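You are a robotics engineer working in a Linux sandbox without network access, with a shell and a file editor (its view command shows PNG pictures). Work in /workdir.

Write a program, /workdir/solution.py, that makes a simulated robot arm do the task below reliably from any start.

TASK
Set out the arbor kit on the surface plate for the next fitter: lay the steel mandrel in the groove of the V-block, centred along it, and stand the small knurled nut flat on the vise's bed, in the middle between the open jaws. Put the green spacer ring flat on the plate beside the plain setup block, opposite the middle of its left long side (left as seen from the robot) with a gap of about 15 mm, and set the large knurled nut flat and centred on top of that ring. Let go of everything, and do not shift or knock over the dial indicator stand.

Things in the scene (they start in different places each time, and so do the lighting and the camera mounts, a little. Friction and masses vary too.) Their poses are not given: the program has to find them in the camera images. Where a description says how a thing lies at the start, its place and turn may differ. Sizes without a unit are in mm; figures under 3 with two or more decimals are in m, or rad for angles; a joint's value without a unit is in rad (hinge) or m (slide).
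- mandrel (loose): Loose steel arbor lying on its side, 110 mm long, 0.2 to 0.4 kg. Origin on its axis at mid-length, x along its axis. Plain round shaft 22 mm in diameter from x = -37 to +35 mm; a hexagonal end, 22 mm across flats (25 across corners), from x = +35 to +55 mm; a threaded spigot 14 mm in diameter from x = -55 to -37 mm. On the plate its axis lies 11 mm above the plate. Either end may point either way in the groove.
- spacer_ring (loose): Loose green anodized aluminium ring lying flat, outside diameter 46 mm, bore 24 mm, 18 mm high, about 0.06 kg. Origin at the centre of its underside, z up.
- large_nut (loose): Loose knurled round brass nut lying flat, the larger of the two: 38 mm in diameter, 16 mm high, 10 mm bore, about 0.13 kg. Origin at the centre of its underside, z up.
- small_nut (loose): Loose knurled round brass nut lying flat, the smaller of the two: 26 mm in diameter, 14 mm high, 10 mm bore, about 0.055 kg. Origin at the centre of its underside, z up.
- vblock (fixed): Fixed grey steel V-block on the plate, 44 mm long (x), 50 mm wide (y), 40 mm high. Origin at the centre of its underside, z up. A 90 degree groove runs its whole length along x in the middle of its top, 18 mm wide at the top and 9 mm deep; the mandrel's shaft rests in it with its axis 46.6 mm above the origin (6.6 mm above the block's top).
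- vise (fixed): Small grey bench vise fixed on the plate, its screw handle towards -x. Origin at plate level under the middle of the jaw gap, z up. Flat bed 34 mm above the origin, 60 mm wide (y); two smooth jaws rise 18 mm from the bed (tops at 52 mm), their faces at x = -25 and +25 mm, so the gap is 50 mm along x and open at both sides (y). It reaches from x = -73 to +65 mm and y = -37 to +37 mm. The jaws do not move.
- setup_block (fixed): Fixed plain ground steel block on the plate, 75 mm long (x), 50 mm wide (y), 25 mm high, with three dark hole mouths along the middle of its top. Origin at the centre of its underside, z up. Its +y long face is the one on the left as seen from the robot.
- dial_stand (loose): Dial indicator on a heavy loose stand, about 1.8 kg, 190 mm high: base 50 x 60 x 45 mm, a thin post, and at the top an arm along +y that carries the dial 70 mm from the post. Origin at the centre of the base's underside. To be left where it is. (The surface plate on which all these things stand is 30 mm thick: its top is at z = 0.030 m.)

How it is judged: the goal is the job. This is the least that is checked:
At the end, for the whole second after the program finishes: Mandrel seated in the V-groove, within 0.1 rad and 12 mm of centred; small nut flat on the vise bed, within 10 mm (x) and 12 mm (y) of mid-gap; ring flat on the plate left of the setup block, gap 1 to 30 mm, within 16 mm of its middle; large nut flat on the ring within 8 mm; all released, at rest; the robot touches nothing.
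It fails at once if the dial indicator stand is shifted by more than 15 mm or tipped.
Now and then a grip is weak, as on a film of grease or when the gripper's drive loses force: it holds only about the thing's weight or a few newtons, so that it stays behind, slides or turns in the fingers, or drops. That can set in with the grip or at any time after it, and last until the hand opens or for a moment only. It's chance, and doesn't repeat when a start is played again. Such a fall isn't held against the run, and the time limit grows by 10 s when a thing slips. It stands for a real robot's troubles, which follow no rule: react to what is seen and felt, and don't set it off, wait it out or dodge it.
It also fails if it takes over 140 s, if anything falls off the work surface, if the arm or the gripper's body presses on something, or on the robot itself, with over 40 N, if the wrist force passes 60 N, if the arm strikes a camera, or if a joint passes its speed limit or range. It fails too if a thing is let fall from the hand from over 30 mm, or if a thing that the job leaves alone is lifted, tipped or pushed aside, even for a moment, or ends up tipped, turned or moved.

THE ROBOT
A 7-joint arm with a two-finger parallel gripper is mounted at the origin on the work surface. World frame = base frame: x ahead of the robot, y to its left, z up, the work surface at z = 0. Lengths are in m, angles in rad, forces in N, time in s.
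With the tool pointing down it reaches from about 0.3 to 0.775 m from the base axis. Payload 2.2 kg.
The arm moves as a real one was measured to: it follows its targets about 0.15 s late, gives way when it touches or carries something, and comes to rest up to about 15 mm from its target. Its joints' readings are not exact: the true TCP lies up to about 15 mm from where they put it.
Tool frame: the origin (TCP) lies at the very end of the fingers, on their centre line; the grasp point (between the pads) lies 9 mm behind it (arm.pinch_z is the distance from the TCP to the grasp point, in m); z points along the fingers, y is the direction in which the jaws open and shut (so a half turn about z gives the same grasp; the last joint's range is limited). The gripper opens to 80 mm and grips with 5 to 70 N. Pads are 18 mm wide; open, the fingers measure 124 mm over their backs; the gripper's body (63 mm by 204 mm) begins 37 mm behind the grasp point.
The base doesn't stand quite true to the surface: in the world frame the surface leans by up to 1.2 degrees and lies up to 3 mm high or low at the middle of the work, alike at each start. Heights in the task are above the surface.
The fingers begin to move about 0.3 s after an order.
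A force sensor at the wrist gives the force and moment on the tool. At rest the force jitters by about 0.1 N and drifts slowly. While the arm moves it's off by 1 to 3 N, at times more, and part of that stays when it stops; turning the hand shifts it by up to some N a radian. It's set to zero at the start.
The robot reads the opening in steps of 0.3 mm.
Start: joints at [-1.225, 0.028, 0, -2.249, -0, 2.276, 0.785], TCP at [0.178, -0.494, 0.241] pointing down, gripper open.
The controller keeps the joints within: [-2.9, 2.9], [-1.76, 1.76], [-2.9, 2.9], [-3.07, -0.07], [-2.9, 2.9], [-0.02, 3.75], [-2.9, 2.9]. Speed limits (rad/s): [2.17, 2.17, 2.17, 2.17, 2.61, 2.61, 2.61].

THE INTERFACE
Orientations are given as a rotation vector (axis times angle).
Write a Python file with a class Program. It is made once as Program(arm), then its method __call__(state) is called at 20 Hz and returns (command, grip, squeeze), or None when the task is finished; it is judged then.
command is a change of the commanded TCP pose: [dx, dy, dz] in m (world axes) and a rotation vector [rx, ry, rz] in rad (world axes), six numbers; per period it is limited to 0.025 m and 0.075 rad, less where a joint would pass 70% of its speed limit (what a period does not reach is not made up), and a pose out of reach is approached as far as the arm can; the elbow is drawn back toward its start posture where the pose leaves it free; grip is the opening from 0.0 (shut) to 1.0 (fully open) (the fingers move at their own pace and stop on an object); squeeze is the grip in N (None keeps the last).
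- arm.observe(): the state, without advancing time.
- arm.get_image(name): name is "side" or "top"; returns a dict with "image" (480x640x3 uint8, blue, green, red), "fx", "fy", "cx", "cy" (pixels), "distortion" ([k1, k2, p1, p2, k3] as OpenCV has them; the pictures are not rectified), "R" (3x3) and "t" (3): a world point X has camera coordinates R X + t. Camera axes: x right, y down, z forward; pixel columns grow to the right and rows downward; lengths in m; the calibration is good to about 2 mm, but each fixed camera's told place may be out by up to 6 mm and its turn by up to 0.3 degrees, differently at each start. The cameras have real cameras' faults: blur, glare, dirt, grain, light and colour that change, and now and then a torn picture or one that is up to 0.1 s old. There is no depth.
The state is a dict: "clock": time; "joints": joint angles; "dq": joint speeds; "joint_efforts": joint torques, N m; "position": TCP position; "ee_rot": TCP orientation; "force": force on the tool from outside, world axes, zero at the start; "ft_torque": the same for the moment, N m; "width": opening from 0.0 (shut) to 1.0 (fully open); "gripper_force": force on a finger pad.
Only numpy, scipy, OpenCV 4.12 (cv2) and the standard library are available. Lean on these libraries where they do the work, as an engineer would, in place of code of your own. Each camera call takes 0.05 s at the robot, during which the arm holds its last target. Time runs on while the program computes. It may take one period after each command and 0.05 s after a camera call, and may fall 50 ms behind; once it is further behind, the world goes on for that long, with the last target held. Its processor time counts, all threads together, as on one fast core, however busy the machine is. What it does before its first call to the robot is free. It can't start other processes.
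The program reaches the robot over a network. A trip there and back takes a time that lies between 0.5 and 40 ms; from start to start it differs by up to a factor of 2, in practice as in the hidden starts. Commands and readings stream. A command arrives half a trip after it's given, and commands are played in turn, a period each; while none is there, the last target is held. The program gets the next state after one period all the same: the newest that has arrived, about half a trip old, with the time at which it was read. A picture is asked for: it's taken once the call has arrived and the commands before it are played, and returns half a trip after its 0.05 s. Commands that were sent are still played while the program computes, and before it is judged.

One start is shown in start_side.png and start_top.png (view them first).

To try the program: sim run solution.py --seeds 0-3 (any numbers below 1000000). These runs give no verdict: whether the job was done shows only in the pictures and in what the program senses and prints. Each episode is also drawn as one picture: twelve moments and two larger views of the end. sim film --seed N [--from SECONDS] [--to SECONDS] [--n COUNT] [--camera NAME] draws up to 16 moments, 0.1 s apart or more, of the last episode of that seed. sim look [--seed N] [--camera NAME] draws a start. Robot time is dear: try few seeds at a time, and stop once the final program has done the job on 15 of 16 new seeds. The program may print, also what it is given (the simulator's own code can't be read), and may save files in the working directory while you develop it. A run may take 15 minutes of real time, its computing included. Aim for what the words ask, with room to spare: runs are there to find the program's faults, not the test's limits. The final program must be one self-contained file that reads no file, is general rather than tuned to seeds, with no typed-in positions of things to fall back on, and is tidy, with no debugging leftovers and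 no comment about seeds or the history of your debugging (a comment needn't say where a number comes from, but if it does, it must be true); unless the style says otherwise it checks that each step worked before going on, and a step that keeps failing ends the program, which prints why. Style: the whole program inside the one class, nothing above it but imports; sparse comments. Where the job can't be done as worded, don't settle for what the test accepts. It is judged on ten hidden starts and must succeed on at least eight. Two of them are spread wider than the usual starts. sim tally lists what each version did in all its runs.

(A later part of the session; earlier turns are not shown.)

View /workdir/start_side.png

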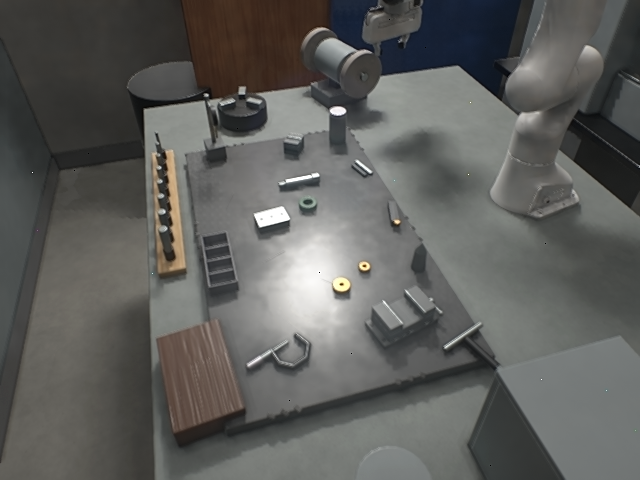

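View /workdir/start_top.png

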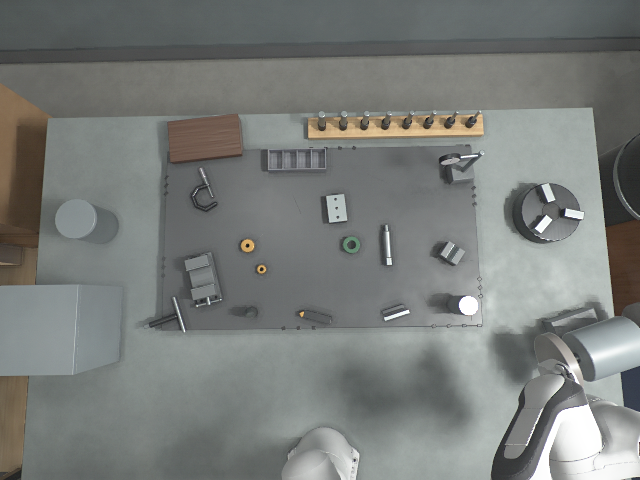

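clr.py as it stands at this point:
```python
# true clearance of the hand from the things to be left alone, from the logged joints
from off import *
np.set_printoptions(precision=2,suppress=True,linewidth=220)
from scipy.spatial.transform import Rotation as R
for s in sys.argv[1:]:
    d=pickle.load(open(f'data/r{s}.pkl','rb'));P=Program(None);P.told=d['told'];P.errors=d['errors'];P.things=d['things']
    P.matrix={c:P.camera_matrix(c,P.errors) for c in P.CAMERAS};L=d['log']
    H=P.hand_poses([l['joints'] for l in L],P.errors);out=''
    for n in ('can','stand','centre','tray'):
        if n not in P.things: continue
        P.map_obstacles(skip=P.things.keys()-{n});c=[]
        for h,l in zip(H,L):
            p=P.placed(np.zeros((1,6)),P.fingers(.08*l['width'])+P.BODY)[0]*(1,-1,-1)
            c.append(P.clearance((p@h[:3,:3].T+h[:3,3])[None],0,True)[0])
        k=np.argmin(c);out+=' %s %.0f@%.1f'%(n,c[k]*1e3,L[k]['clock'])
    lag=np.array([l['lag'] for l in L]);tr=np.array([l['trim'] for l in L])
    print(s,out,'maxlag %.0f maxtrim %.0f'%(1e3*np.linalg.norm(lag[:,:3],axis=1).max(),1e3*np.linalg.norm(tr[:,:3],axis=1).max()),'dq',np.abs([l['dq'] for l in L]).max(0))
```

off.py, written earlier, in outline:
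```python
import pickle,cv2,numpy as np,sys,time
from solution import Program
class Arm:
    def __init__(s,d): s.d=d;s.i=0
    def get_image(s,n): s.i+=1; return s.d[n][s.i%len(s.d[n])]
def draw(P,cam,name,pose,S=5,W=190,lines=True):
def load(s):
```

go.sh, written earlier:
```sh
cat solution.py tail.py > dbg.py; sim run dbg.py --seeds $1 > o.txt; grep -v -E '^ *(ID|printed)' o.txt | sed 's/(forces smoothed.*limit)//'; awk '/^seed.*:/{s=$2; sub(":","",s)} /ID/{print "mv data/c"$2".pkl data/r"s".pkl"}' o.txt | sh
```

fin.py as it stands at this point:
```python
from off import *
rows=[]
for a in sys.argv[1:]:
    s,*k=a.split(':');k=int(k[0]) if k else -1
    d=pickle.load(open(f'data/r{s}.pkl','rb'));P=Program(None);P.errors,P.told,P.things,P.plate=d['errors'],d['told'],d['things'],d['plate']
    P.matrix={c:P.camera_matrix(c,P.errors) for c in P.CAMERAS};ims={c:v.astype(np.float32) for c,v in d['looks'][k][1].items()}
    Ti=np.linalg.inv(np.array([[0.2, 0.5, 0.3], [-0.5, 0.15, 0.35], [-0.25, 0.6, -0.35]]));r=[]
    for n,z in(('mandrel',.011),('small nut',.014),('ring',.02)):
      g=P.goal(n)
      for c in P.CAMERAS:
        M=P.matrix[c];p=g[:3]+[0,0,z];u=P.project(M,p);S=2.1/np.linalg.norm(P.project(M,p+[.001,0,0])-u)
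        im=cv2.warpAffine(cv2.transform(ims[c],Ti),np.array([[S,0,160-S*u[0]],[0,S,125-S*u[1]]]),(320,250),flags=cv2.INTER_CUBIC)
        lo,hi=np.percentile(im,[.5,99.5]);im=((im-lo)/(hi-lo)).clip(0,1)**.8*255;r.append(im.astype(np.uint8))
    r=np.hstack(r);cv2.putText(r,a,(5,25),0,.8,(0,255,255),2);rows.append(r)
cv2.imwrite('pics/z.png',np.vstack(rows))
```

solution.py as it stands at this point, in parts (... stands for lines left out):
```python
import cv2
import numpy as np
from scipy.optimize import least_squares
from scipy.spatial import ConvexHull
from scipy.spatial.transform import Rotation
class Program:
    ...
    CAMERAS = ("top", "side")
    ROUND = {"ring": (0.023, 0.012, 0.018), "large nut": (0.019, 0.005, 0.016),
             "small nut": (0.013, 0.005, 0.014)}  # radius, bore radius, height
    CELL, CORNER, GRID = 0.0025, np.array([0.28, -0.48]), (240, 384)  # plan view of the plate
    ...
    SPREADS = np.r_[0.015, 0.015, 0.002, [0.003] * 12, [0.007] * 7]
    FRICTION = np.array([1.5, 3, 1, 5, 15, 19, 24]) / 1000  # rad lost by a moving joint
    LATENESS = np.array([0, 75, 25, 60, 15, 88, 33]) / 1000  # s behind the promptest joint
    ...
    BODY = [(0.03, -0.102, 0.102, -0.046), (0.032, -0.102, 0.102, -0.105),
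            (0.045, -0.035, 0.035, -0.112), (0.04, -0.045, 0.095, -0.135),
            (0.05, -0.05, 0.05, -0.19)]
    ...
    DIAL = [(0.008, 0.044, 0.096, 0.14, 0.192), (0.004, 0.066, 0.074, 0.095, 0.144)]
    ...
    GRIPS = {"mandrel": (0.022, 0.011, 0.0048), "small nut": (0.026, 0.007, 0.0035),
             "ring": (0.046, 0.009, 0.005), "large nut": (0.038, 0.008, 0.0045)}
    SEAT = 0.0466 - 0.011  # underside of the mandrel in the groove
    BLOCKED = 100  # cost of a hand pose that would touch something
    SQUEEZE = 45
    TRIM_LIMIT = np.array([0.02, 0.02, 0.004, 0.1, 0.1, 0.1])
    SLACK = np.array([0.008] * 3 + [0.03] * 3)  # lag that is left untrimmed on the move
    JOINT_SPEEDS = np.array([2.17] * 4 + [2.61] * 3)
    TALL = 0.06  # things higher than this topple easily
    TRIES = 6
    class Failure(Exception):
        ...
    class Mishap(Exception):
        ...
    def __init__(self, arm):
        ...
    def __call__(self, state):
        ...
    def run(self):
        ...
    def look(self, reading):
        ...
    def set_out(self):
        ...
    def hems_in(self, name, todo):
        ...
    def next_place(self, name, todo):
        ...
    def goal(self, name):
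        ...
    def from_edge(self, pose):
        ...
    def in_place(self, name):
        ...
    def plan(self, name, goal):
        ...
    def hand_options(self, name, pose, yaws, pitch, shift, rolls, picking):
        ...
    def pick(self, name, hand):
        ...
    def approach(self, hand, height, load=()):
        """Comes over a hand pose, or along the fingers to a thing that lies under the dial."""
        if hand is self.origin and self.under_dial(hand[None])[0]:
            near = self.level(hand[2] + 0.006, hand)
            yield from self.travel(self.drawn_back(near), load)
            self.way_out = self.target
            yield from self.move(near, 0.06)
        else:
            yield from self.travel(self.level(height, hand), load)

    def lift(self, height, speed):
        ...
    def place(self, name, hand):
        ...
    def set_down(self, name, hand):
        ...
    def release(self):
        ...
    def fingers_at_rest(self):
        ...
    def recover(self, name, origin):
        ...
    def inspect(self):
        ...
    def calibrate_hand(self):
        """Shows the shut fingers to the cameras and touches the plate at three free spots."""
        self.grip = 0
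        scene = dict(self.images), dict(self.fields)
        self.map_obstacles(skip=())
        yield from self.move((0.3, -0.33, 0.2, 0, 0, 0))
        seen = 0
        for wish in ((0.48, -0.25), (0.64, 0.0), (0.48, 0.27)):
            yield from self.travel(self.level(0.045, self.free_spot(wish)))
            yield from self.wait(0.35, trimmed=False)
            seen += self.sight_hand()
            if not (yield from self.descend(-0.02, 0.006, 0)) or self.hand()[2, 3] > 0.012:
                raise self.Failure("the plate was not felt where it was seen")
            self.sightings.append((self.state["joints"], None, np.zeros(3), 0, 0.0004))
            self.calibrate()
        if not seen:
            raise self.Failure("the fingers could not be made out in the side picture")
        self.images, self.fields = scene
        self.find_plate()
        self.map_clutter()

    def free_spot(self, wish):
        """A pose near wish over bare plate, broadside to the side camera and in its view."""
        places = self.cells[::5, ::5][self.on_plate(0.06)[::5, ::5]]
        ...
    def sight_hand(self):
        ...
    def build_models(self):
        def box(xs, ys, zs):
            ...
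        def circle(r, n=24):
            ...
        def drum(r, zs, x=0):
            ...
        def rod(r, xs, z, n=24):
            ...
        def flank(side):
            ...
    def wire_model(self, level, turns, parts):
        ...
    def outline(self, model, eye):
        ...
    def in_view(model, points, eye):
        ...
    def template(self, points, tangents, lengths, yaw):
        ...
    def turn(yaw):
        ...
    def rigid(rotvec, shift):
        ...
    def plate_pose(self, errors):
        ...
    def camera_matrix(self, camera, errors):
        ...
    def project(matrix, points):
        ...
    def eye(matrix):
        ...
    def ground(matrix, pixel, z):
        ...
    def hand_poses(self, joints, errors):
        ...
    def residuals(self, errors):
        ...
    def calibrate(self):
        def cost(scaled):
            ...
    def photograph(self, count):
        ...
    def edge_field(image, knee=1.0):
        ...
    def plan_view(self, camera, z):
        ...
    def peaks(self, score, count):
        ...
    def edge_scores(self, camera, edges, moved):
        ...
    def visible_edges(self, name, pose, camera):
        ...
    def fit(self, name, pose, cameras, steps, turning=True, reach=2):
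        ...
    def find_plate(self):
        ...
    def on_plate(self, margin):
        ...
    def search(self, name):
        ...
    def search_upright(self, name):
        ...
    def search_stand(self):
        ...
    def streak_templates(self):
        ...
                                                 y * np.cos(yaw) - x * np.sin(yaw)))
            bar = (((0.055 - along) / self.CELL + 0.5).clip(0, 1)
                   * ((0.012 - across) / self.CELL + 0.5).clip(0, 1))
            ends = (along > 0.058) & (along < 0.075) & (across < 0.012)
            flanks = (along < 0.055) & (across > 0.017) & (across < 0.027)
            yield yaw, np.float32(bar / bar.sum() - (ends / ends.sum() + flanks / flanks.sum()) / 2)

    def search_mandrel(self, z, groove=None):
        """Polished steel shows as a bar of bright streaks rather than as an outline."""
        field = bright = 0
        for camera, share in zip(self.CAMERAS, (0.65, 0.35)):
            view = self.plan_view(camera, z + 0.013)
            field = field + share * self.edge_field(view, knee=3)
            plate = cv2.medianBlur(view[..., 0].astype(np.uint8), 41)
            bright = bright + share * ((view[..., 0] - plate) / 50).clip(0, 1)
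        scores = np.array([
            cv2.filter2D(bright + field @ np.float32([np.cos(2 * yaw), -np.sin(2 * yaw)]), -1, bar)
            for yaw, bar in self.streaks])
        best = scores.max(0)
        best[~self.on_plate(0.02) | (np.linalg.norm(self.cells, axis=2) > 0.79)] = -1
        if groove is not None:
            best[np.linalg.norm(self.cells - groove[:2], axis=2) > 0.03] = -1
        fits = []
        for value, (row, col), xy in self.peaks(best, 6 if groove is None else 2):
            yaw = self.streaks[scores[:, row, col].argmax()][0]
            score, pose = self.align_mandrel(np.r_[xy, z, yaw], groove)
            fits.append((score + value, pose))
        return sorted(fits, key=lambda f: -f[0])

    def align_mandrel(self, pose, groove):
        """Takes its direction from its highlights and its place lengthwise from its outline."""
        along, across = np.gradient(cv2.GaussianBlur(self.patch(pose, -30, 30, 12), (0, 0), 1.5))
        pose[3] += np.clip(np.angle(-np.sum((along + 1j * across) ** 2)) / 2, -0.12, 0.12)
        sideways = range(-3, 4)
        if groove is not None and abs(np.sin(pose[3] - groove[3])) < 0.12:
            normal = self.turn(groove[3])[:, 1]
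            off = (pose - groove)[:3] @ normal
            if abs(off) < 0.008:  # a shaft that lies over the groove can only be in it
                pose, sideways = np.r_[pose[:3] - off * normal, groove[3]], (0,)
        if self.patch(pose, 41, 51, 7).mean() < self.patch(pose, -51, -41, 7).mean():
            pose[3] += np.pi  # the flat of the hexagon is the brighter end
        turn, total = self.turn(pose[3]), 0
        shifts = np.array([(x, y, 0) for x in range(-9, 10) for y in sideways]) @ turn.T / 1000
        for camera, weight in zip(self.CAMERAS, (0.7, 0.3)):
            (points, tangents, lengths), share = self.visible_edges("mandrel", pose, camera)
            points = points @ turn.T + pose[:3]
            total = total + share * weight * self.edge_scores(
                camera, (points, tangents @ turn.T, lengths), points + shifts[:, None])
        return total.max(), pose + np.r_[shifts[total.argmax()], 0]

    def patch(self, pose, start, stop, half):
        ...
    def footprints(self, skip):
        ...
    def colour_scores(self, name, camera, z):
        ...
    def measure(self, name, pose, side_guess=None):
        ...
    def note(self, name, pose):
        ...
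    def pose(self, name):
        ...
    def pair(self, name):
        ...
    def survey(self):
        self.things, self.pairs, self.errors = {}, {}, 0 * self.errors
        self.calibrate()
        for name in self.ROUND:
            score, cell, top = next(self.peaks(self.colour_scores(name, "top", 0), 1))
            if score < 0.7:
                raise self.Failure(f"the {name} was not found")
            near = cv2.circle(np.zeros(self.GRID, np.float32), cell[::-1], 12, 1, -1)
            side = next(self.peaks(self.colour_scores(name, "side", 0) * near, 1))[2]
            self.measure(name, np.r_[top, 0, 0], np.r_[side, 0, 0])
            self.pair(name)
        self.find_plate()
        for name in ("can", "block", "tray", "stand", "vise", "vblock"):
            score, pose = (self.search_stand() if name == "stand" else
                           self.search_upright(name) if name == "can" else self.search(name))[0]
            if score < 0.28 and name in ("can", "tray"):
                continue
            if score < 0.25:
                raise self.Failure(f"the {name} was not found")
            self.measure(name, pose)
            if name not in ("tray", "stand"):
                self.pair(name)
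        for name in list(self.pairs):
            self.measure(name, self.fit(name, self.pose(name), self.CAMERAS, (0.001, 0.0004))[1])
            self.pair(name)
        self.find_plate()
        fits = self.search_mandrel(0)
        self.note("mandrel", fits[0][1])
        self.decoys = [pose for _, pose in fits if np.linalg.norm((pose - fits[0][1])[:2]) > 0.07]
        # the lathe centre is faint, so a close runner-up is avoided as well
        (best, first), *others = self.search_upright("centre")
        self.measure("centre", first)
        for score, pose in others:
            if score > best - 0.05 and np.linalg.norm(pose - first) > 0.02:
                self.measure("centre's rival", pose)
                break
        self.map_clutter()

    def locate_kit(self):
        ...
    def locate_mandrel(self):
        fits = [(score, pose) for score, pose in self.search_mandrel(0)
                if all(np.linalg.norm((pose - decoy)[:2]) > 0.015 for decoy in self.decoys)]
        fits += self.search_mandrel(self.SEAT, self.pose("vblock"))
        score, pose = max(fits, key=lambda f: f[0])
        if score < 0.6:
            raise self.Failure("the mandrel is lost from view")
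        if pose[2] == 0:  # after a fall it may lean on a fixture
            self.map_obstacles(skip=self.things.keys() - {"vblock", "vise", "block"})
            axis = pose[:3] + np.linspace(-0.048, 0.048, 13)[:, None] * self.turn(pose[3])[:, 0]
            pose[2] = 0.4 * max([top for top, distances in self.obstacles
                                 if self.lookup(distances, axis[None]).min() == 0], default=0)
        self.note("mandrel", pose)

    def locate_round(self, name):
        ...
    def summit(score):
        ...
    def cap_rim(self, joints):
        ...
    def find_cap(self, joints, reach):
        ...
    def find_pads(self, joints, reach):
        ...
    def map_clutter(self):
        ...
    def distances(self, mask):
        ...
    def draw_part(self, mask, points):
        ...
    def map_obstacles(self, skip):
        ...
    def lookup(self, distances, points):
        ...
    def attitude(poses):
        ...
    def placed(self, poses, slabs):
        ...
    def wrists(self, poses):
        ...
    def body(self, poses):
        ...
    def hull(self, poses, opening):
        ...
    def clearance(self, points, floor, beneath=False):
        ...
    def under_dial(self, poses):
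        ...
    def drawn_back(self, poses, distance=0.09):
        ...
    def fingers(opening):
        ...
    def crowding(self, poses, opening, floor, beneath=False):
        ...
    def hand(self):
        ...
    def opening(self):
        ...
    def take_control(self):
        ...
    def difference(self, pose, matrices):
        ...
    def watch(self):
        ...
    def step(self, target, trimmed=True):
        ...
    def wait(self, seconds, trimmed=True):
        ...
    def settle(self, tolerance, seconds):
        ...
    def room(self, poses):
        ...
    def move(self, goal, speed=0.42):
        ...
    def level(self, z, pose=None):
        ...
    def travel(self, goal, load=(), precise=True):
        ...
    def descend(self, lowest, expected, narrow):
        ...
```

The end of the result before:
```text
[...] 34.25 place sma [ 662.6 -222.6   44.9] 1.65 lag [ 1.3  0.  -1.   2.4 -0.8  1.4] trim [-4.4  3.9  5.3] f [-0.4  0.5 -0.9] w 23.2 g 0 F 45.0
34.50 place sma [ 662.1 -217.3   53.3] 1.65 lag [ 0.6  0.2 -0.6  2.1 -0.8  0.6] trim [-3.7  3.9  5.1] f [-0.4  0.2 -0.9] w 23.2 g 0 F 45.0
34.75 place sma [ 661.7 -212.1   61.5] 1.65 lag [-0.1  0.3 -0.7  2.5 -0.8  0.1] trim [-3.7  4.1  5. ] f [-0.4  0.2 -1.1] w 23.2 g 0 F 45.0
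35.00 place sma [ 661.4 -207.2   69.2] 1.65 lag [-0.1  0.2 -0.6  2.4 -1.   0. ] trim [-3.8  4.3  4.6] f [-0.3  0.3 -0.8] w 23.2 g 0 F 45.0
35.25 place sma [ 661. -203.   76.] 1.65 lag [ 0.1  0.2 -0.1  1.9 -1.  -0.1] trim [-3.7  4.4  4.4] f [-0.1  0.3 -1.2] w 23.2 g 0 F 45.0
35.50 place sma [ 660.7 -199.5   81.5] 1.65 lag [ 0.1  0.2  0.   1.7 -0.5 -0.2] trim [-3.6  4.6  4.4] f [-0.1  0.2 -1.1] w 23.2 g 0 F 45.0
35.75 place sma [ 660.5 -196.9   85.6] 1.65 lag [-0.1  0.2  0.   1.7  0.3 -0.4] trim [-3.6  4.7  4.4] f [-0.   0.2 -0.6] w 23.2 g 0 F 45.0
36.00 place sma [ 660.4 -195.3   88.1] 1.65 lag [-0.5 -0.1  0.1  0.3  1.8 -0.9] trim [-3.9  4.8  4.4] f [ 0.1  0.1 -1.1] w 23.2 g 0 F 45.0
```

```bash
cd /workdir && sed -i 's/near = self.level(hand\[2\] + 0.006, hand)/near = self.level(hand[2] + 0.002, hand)/' solution.py && awk 'length>100' solution.py; sed -n 1,60p solution.py; md5sum solution.py; cat > end.py <<'E'
import cv2,glob,sys,os,numpy as np
o=[]
for s in sys.argv[1:]:
    f=max(glob.glob(f'pics/film_*_{s}.png'),key=os.path.getmtime);im=cv2.imread(f)
    a=cv2.resize(im[790:1000,135:465],None,fx=3,fy=3,interpolation=cv2.INTER_CUBIC)
    b=cv2.resize(im[800:1090,770:1060],(630,630),interpolation=cv2.INTER_CUBIC)
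    r=cv2.convertScaleAbs(np.hstack([a,b]),alpha=1.25);cv2.putText(r,s,(5,30),0,1,(0,255,255),2);o.append(r)
for k in range(0,len(o),2): cv2.imwrite(f'pics/e{k//2}.png',np.vstack(o[k:k+2]))
E
sim run solution.py --seeds 200-203 | sed 's/(forces smoothed.*limit)//'; sim tally | tail -1; python3 end.py 200 201 202 203
```

```text
import cv2
import numpy as np
from scipy.optimize import least_squares
from scipy.spatial import ConvexHull
from scipy.spatial.transform import Rotation


class Program:
    """Sets out the arbor kit.

    Poses are in the plate frame: the world frame moved onto the plate's top. Things are found
    by fitting wire models to the edges in both pictures. The errors of the cameras, the plate
    and the joint readings are estimated together from these fits, from sightings of the hand
    and from touches on the plate.
    """

    CAMERAS = ("top", "side")
    ROUND = {"ring": (0.023, 0.012, 0.018), "large nut": (0.019, 0.005, 0.016),
             "small nut": (0.013, 0.005, 0.014)}  # radius, bore radius, height
    CELL, CORNER, GRID = 0.0025, np.array([0.28, -0.48]), (240, 384)  # plan view of the plate

    # expected errors: plate (lean, height), each camera (turn, place), joint readings
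    SPREADS = np.r_[0.015, 0.015, 0.002, [0.003] * 12, [0.007] * 7]
    FRICTION = np.array([1.5, 3, 1, 5, 15, 19, 24]) / 1000  # rad lost by a moving joint
    LATENESS = np.array([0, 75, 25, 60, 15, 88, 33]) / 1000  # s behind the promptest joint
    # rectangles (half x, y0, y1, z) in the tool frame: the gripper's body, the wrist and its knob
    BODY = [(0.03, -0.102, 0.102, -0.046), (0.032, -0.102, 0.102, -0.105),
            (0.045, -0.035, 0.035, -0.112), (0.04, -0.045, 0.095, -0.135),
            (0.05, -0.05, 0.05, -0.19)]
    # the dial and its plunger as half x, y0, y1, bottom and top in the stand's frame
    DIAL = [(0.008, 0.044, 0.096, 0.14, 0.192), (0.004, 0.066, 0.074, 0.095, 0.144)]
    # diameter, height of the middle, how far the fingertips reach below the middle
    GRIPS = {"mandrel": (0.022, 0.011, 0.0048), "small nut": (0.026, 0.007, 0.0035),
             "ring": (0.046, 0.009, 0.005), "large nut": (0.038, 0.008, 0.0045)}
    SEAT = 0.0466 - 0.011  # underside of the mandrel in the groove
    BLOCKED = 100  # cost of a hand pose that would touch something
    SQUEEZE = 45
    TRIM_LIMIT = np.array([0.02, 0.02, 0.004, 0.1, 0.1, 0.1])
    SLACK = np.array([0.008] * 3 + [0.03] * 3)  # lag that is left untrimmed on the move
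    JOINT_SPEEDS = np.array([2.17] * 4 + [2.61] * 3)
    TALL = 0.06  # things higher than this topple easily
    TRIES = 6

    class Failure(Exception):
        """Ends the program."""

    class Mishap(Exception):
        """Ends one attempt."""

    def __init__(self, arm):
        self.arm = arm
        self.build_models()
        self.errors = np.zeros(len(self.SPREADS))
        self.told, self.matrix, self.images, self.fields = {}, {}, {}, {}
        self.things, self.pairs, self.sightings, self.decoys = {}, {}, [], []
        self.grip, self.held, self.origin, self.too_high = 0.08, None, None, 0
        self.guarded, self.pressed, self.deadline = True, False, 140
        self.failed_picks, self.way_out = [], None
        self.steps = self.run()

98379972f6f66a7445a9aa090e09ccb9  solution.py
seed 200: ran (75.46 s, 3.77 s of it while the program computed)
  peaks : {'wrist_N': 9.94, 'joint_speed': 0.5}
  printed:
    The kit is set out.
seed 201: ran (72.67 s, 5.03 s of it while the program computed)
  peaks : {'wrist_N': 11.32, 'joint_speed': 0.54}
  printed:
    The kit is set out.
seed 202: ran (75.68 s, 4.84 s of it while the program computed)
  peaks : {'wrist_N': 12.27, 'joint_speed': 0.51}
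  printed:
    Stopped: the hand has no room to move the mandrel.
seed 203: ran (75.2 s, 3.46 s of it while the program computed)
  peaks : {'wrist_N': 12.72, 'joint_speed': 0.53}
  printed:
    The kit is set out.
seed 200 drawn, picture: /workdir/pics/film_138_200.png
seed 201 drawn, picture: /workdir/pics/film_138_201.png
seed 202 drawn, picture: /workdir/pics/film_138_202.png
seed 203 drawn, picture: /workdir/pics/film_138_203.png
4 run
version 12, solution.py as it stands: 4 runs, on seeds 200-203; peak wrist force 13 N, highest fall 0 mm, largest shift of a thing to be left alone 0 mm
```

View /workdir/pics/e0.png

View /workdir/pics/e1.png

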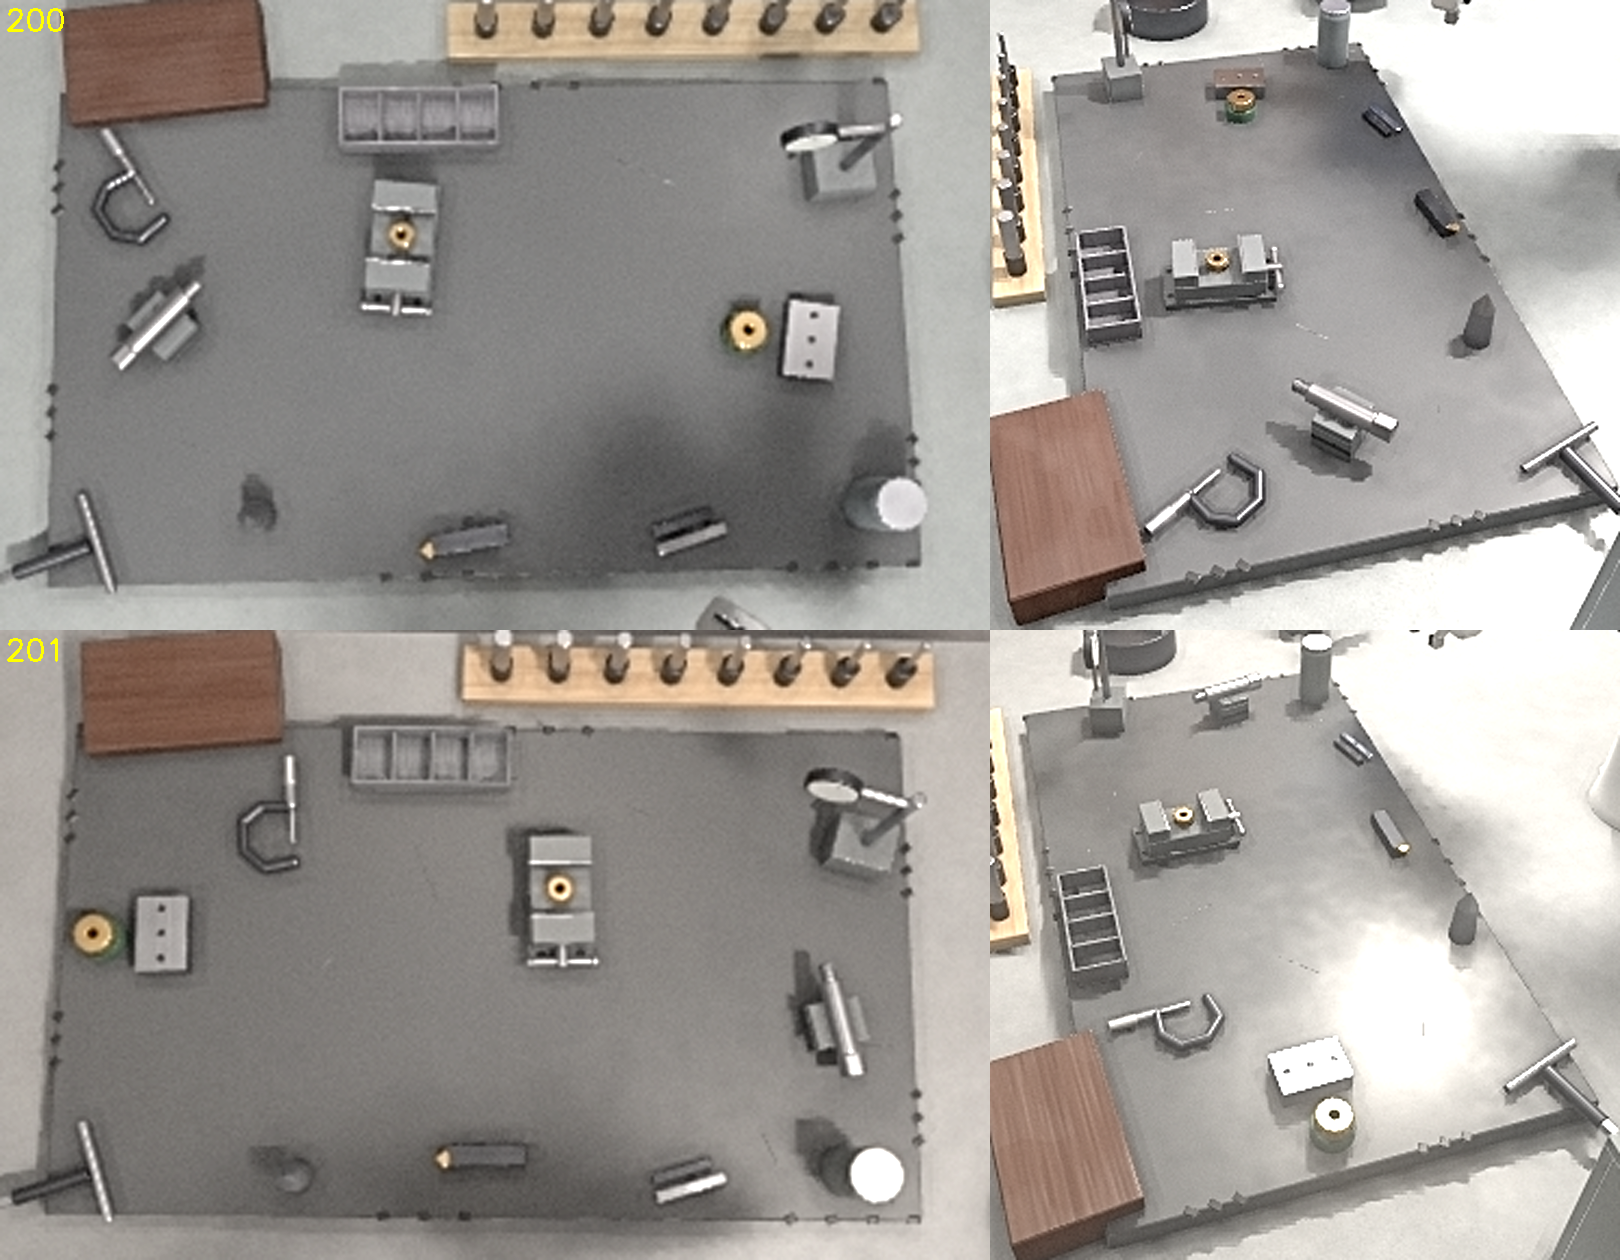

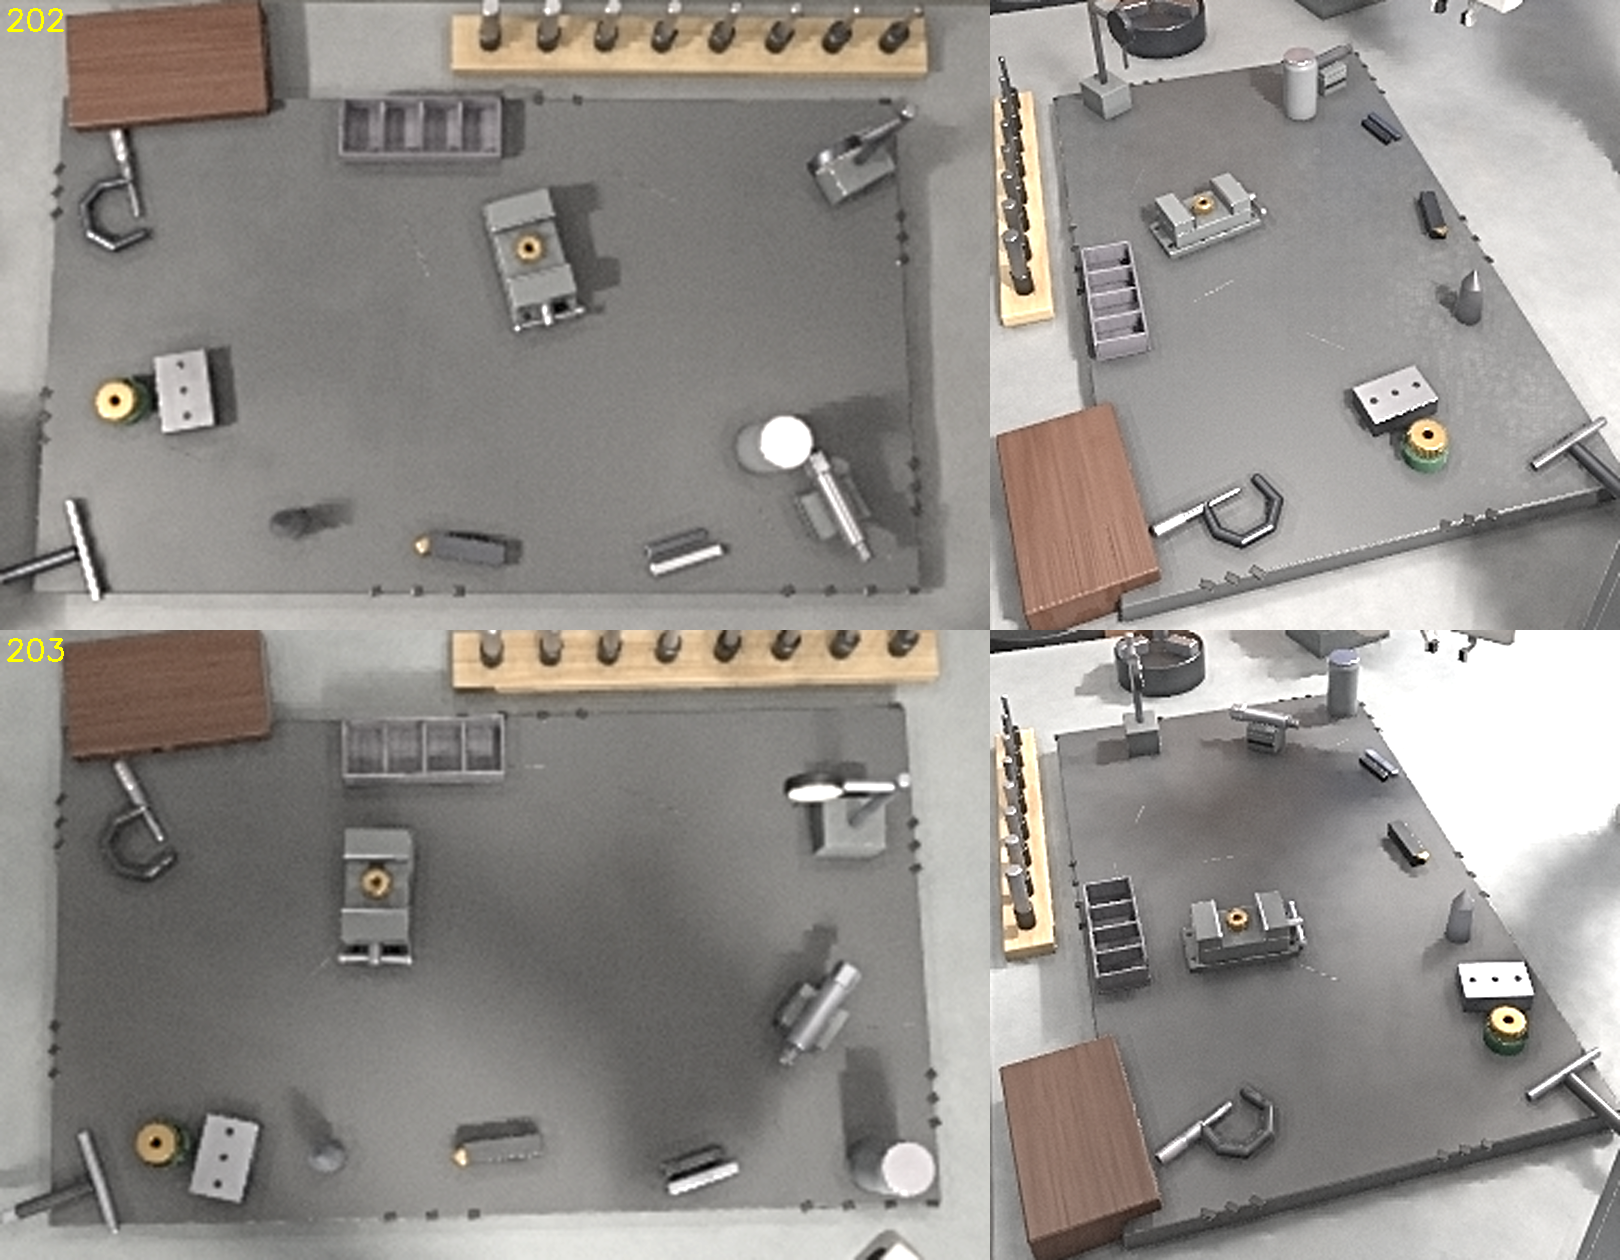

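```bash
cd /workdir && export OMP_NUM_THREADS=1 OPENBLAS_NUM_THREADS=1 && sh go.sh 202; python3 clr.py 202; python3 fin.py 202; cat > d4.py <<'E'
from off import *
np.set_printoptions(precision=3,suppress=True,linewidth=220)
def setup(s,k=-1):
    d=pickle.load(open(f'data/r{s}.pkl','rb'));P=Program(None);P.told=d['told'];P.errors=d['errors'];P.things=d['things'];P.plate=d['plate'];P.decoys=d['decoys']
    P.matrix={c:P.camera_matrix(c,P.errors) for c in P.CAMERAS}
    P.images={c:v.astype(np.float32) for c,v in d['looks'][k][1].items()};P.fields={c:P.edge_field(v) for c,v in P.images.items()};return P,d
if __name__=='__main__':
  P,d=setup(sys.argv[1]);print(P.goal('mandrel'),P.pose('can'))
  for k in range(4,len(d['looks'])):
    P,_=setup(sys.argv[1],k);print(k,P.search_mandrel(0)[:2],P.search_mandrel(P.SEAT,P.pose('vblock')))
E
python3 d4.py 202
```

View /workdir/pics/z.png

```text
seed 202: ran (73.58 s, 2.68 s of it while the program computed)
  peaks : {'wrist_N': 13.81, 'joint_speed': 0.51}
    17.1 cal n 9 res 2.1 [-20.4   -0.42   1.89   0.57  10.86   6.27  -1.82  12.02   7.89]
    23.7 picked ring [ 0.52 -0.12  0.    1.05  0.    0.  ] lag [ 0.22  0.12 -0.97] w 45.2 F 45
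    28.7   release [1.35 0.   0.  ] err [ 0.88 -0.15  1.08] f [-0.73 -0.58  5.92] F 45
    32.0   seen  ring [-0.2 -0.4  0. ] jaw [ 0.98 -0.21] -1.0
    37.9 picked small nut [ 0.58 -0.18  0.    0.45  0.    0.  ] lag [-0.18  0.1   0.41] w 22.9 F 45
    41.5   release [0.26 0.   0.  ] err [ 2.11 -0.08 -0.63] f [-0.98  0.33  7.99] F 45
    45.2   seen  small nut [1.6 0.5 0. ] ring [-0.3 -0.4  0. ] jaw [ 0.26 -0.96] -1.1
    51.3 picked large nut [0.56 0.22 0.   1.65 0.   0.  ] lag [ 0.3   0.22 -0.25] w 34.3 F 45
    54.4   release [1.65 0.   0.  ] err [-0.1   0.88  0.3 ] f [-0.68 -0.54  4.17] F 45
    57.6   seen  small nut [1.6 0.5 0. ] ring [-0.3 -0.4  0. ] large nut [-0.7  0.9  0. ] jaw [1.   0.08] -0.6
    62.9 picked mandrel [0.48 0.03 0.01 0.29 0.   0.  ] lag [-0.11  0.53 -0.12] w 21.3 F 44
    68.1   release [0.45 0.   0.  ] err [0.22 0.01 0.61] f [-0.91  0.58  1.69] F 44
    71.0   seen  mandrel [ -3.2  -5.8 -19.6] -0.02 small nut [1.8 0.6 0. ] ring [-0.3 -0.4  0. ] large nut [-0.7  0.9  0. ]
    Stopped: the hand has no room to move the mandrel.
seed 202 drawn, picture: /workdir/pics/film_139_202.png
1 run
202  can 26@67.5 stand 47@38.6 centre 30@13.8 tray 47@12.6 maxlag 14 maxtrim 8 dq [0.61 1.11 0.54 1.1  0.46 0.68 1.19]
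[ 0.414 -0.339  0.036  0.454] [ 0.471 -0.277  0.     0.   ]
4 [(np.float64(1.217373222718562), array([0.485, 0.032, 0.   , 0.289])), (np.float64(1.0806105038817193), array([0.483, 0.033, 0.   , 0.298]))] [(np.float64(0.41625118487619067), array([ 0.411, -0.349,  0.036,  3.471])), (np.float64(0.30099587614355877), array([ 0.433, -0.33 ,  0.036,  0.454]))]
5 [(np.float64(1.2384612438250144), array([0.486, 0.033, 0.   , 0.292])), (np.float64(1.0883413763588252), array([0.483, 0.033, 0.   , 0.3  ]))] [(np.float64(0.4582275389309853), array([ 0.408, -0.343,  0.036,  3.595])), (np.float64(0.4372429008719134), array([ 0.411, -0.351,  0.036,  3.576]))]
6 [(np.float64(1.2308008354495696), array([0.485, 0.032, 0.   , 0.289])), (np.float64(1.0739151028899792), array([0.483, 0.033, 0.   , 0.296]))] [(np.float64(0.430889236266648), array([ 0.411, -0.349,  0.036,  3.471])), (np.float64(0.31038906051107523), array([ 0.433, -0.33 ,  0.036,  0.454]))]
7 [(np.float64(0.780928888432866), array([ 0.414, -0.346,  0.   ,  0.434])), (np.float64(0.7476506335108455), array([0.364, 0.368, 0.   , 3.463]))] [(np.float64(0.661476658282751), array([ 0.417, -0.338,  0.036,  0.454])), (np.float64(0.6382940898505192), array([ 0.434, -0.33 ,  0.036,  0.454]))]
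```

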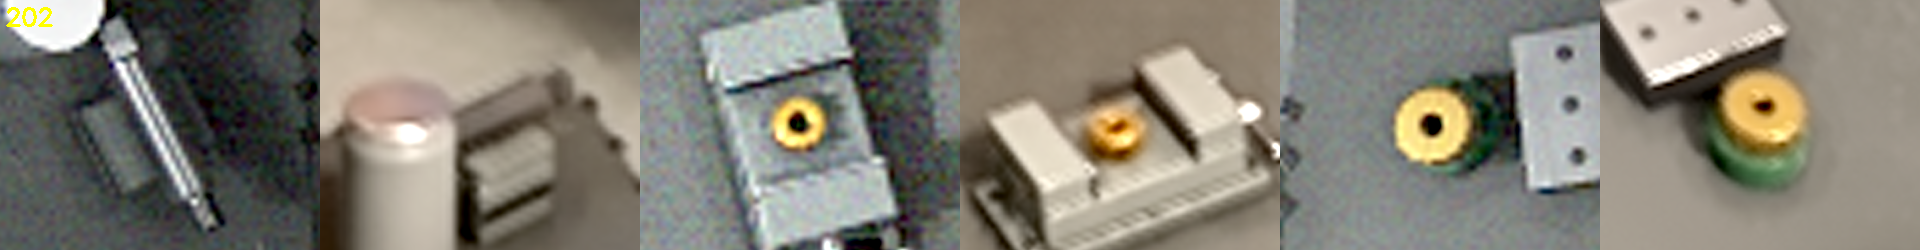

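```bash
cd /workdir && export OMP_NUM_THREADS=1 OPENBLAS_NUM_THREADS=1 && cat > d5.py <<'E'
from d4 import *
from multiprocessing import Pool
def j(s):
  P,d=setup(s);o=''
  for k in range(4,len(d['looks'])):
    P.images={c:v.astype(np.float32) for c,v in d['looks'][k][1].items()};P.fields={c:P.edge_field(v) for c,v in P.images.items()};v=P.pose('vblock')
    f=[(a,p) for a,p in P.search_mandrel(0) if all(np.linalg.norm((p-q)[:2])>.015 for q in P.decoys)]
    D=lambda p:np.linalg.norm((p-v)[:2])
    g=P.search_mandrel(P.SEAT,v)
    o+=' | g%.2f n%.2f'%(g[0][0],max([a for a,p in f if D(p)<.03],default=0))+' f%.2f@%.0f'%max([(a,D(p)*1e3) for a,p in f if D(p)>=.03],default=(0,0))
  return str(s)+o
print('\n'.join(Pool(4).map(j,[1,2,4,5,6,7,8,19,21,32,35,40,46,58,102,103,202])))
E
python3 d5.py
```

```text
1 | g0.42 n0.00 f1.09@218 | g1.08 n0.94 f0.00@0 | g1.05 n0.91 f0.89@661 | g1.03 n0.90 f0.00@0
2 | g0.39 n0.00 f1.04@233 | g0.34 n0.00 f1.05@233 | g0.40 n0.00 f1.06@233 | g1.16 n0.85 f0.77@255 | g1.16 n0.85 f0.77@256
4 | g0.34 n0.00 f1.29@253 | g0.35 n0.00 f1.28@253 | g0.27 n0.00 f1.28@253 | g1.21 n1.00 f0.62@521
5 | g0.44 n0.00 f1.27@259 | g0.44 n0.00 f1.27@259 | g1.08 n0.00 f0.84@363 | g1.09 n0.00 f0.84@362 | g1.08 n0.82 f0.81@364
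6 | g0.25 n0.00 f1.20@177 | g1.25 n0.78 f0.00@0 | g1.26 n0.78 f0.00@0 | g1.25 n0.76 f0.00@0
7 | g0.41 n0.00 f1.39@87 | g0.42 n0.00 f1.39@87 | g0.41 n0.00 f1.39@87 | g0.41 n0.00 f1.39@87 | g0.42 n0.00 f1.39@87 | g1.24 n0.90 f0.75@31 | g0.68 n0.00 f0.81@69 | g0.65 n0.00 f0.80@65 | g0.63 n0.00 f0.83@66
8 | g0.33 n0.00 f1.25@626 | g0.32 n0.00 f1.24@626 | g0.31 n0.00 f1.24@626 | g1.06 n0.89 f0.90@563
19 | g0.40 n0.00 f1.10@288 | g0.40 n0.00 f1.09@288 | g0.40 n0.00 f1.10@284 | g1.21 n0.00 f0.73@680
21 | g0.34 n0.00 f1.27@171 | g1.28 n0.87 f0.74@402 | g1.28 n0.87 f0.73@318 | g1.31 n0.92 f0.72@318 | g1.32 n0.93 f0.73@317
32 | g0.36 n0.00 f1.26@95 | g1.25 n0.83 f0.61@197 | g1.25 n0.82 f0.60@197 | g1.25 n0.82 f0.60@197
35 | g0.38 n0.00 f1.22@117 | g0.38 n0.00 f1.22@117 | g0.36 n0.00 f1.23@117 | g0.35 n0.00 f1.27@118 | g1.28 n0.91 f0.73@39
40 | g0.46 n0.00 f1.15@267 | g0.46 n0.00 f1.15@267 | g0.41 n0.00 f1.16@267 | g0.99 n0.79 f0.68@155
46 | g0.34 n0.00 f1.04@542 | g0.34 n0.00 f1.05@542 | g0.90 n0.00 f0.61@62 | g0.98 n0.66 f0.59@62
58 | g0.29 n0.00 f1.34@389 | g0.29 n0.00 f1.34@389 | g1.32 n0.93 f0.64@173 | g1.29 n0.92 f0.00@0
102 | g0.42 n0.00 f1.17@594 | g1.03 n0.82 f0.74@120
103 | g0.32 n0.00 f1.36@189 | g1.36 n1.08 f0.71@387 | g1.24 n1.00 f0.73@324 | g1.25 n1.00 f0.73@324
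202 | g0.42 n0.00 f1.22@378 | g0.46 n0.00 f1.24@379 | g0.43 n0.00 f1.23@378 | g0.66 n0.78 f0.69@718
```

```bash
cd /workdir && export OMP_NUM_THREADS=1 OPENBLAS_NUM_THREADS=1 && cp solution.py v12.py && cat > e8.py <<'E'
exec(open('ed.py').read())
between('''    def search_mandrel''','''    def align_mandrel''','''    def streak_scores(self, z):
        """Polished steel shows as a bar of bright streaks rather than as an outline."""
        field = bright = 0
        for camera, share in zip(self.CAMERAS, (0.65, 0.35)):
            view = self.plan_view(camera, z + 0.013)
            field = field + share * self.edge_field(view, knee=3)
            plate = cv2.medianBlur(view[..., 0].astype(np.uint8), 41)
            bright = bright + share * ((view[..., 0] - plate) / 50).clip(0, 1)
        return np.array([
            cv2.filter2D(bright + field @ np.float32([np.cos(2 * yaw), -np.sin(2 * yaw)]), -1, bar)
            for yaw, bar in self.streaks])

    def search_mandrel(self, scores, groove=None):
        best = scores.max(0)
        best[~self.on_plate(0.02) | (np.linalg.norm(self.cells, axis=2) > 0.79)] = -1
        over_block = np.linalg.norm(self.cells - self.pose("vblock")[:2], axis=2) < 0.03
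        best[over_block if groove is None else ~over_block] = -1
        fits = []
        for value, (row, col), xy in self.peaks(best, 4 if groove is None else 2):
            yaw = self.streaks[scores[:, row, col].argmax()][0]
            z = 0 if groove is None else self.SEAT
            score, pose = self.align_mandrel(np.r_[xy, z, yaw], groove)
            fits.append((score + value, pose))
        return max(fits, key=lambda f: f[0])

''')
between('''        fits = self.search_mandrel(0)
''','''        # the lathe centre is faint''','''        self.note("mandrel", self.search_mandrel(self.streak_scores(0))[1])
''')
rep('''        self.find_plate()
        self.map_clutter()

''','''        self.find_plate()
        self.map_clutter()
        elsewhere = np.linalg.norm(self.cells - self.pose("mandrel")[:2], axis=2) > 0.06
        self.decoys = self.streak_scores(0).clip(0) * elsewhere

''')
between('''        fits = [(score, pose) for score, pose in self.search_mandrel(0)''','''            raise self.Failure("the mandrel is lost''','''        score, pose = max(self.search_mandrel(self.streak_scores(0) - self.decoys),
                          self.search_mandrel(self.streak_scores(self.SEAT), self.pose("vblock")),
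                          key=lambda f: f[0])
        if score < 0.55:
''')
rep('self.sightings, self.decoys = {}, {}, [], []','self.sightings = {}, {}, []')
save()
E
python3 e8.py; cat > d5.py <<'E'
from d4 import *
from multiprocessing import Pool
def j(s):
  P,d=setup(s,0);o='';v=P.pose('vblock');S=P.streak_scores(0);m=P.search_mandrel(S)[1]
  bg=S.clip(0)*(np.linalg.norm(P.cells-m[:2],axis=2)>.06)
  for k in range(4,len(d['looks'])):
    P.images={c:v.astype(np.float32) for c,v in d['looks'][k][1].items()};P.fields={c:P.edge_field(v) for c,v in P.images.items()}
    a,p=P.search_mandrel(P.streak_scores(0)-bg);g=P.search_mandrel(P.streak_scores(P.SEAT),v)
    o+=' | g%.2f f%.2f@%.0f'%(g[0],a,np.linalg.norm((p-v)[:2])*1e3)+(str(p[:2].round(2)) if g[0]>.6 and a>.6 else '')
  return str(s)+o
print('\n'.join(Pool(4).map(j,[1,2,4,5,6,7,8,19,21,32,35,40,46,58,102,103,202])))
E
python3 d5.py
```

```text
1 | g0.42 f1.09@218 | g1.08 f0.38@42 | g1.05 f0.35@24 | g1.03 f0.34@27
2 | g0.39 f1.04@233 | g0.34 f1.05@233 | g0.40 f1.06@233 | g1.16 f0.49@29 | g1.16 f0.47@29
4 | g0.34 f1.29@253 | g0.35 f1.28@253 | g0.27 f1.28@253 | g1.21 f0.42@39
5 | g0.44 f1.27@259 | g0.44 f1.27@259 | g1.08 f0.51@25 | g1.09 f0.63@35[ 0.67 -0.06] | g1.08 f0.64@35[ 0.67 -0.06]
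6 | g0.25 f1.20@177 | g1.25 f0.47@50 | g1.26 f0.45@44 | g1.25 f0.47@44
7 | g0.41 f1.39@87 | g0.42 f1.39@87 | g0.41 f1.39@87 | g0.41 f1.39@87 | g0.42 f1.39@87 | g1.24 f0.59@31 | g0.68 f0.81@69[0.71 0.02] | g0.65 f0.80@65[0.71 0.03] | g0.63 f0.83@66[0.7  0.03]
8 | g0.33 f1.25@626 | g0.32 f1.24@626 | g0.31 f1.24@626 | g1.06 f0.47@27
19 | g0.40 f1.10@288 | g0.40 f1.09@288 | g0.40 f1.10@284 | g1.21 f0.51@21
21 | g0.34 f1.27@171 | g1.28 f0.47@21 | g1.28 f0.46@21 | g1.31 f0.50@37 | g1.32 f0.49@37
32 | g0.36 f1.26@95 | g1.25 f0.45@26 | g1.25 f0.45@26 | g1.25 f0.44@28
35 | g0.38 f1.22@117 | g0.38 f1.22@117 | g0.36 f1.23@117 | g0.35 f1.27@118 | g1.28 f0.70@39[ 0.62 -0.08]
40 | g0.46 f1.15@267 | g0.46 f1.15@267 | g0.41 f1.16@267 | g0.99 f0.53@35
46 | g0.34 f1.04@542 | g0.34 f1.05@542 | g0.90 f0.32@48 | g0.98 f0.31@34
58 | g0.29 f1.34@389 | g0.29 f1.34@389 | g1.32 f0.53@34 | g1.29 f0.54@34
102 | g0.42 f1.17@594 | g1.03 f0.50@24
103 | g0.32 f1.36@189 | g1.36 f0.55@24 | g1.24 f0.63@34[0.53 0.  ] | g1.25 f0.64@34[0.53 0.  ]
202 | g0.42 f1.22@378 | g0.46 f1.24@379 | g0.43 f1.23@378 | g0.66 f0.38@22
```

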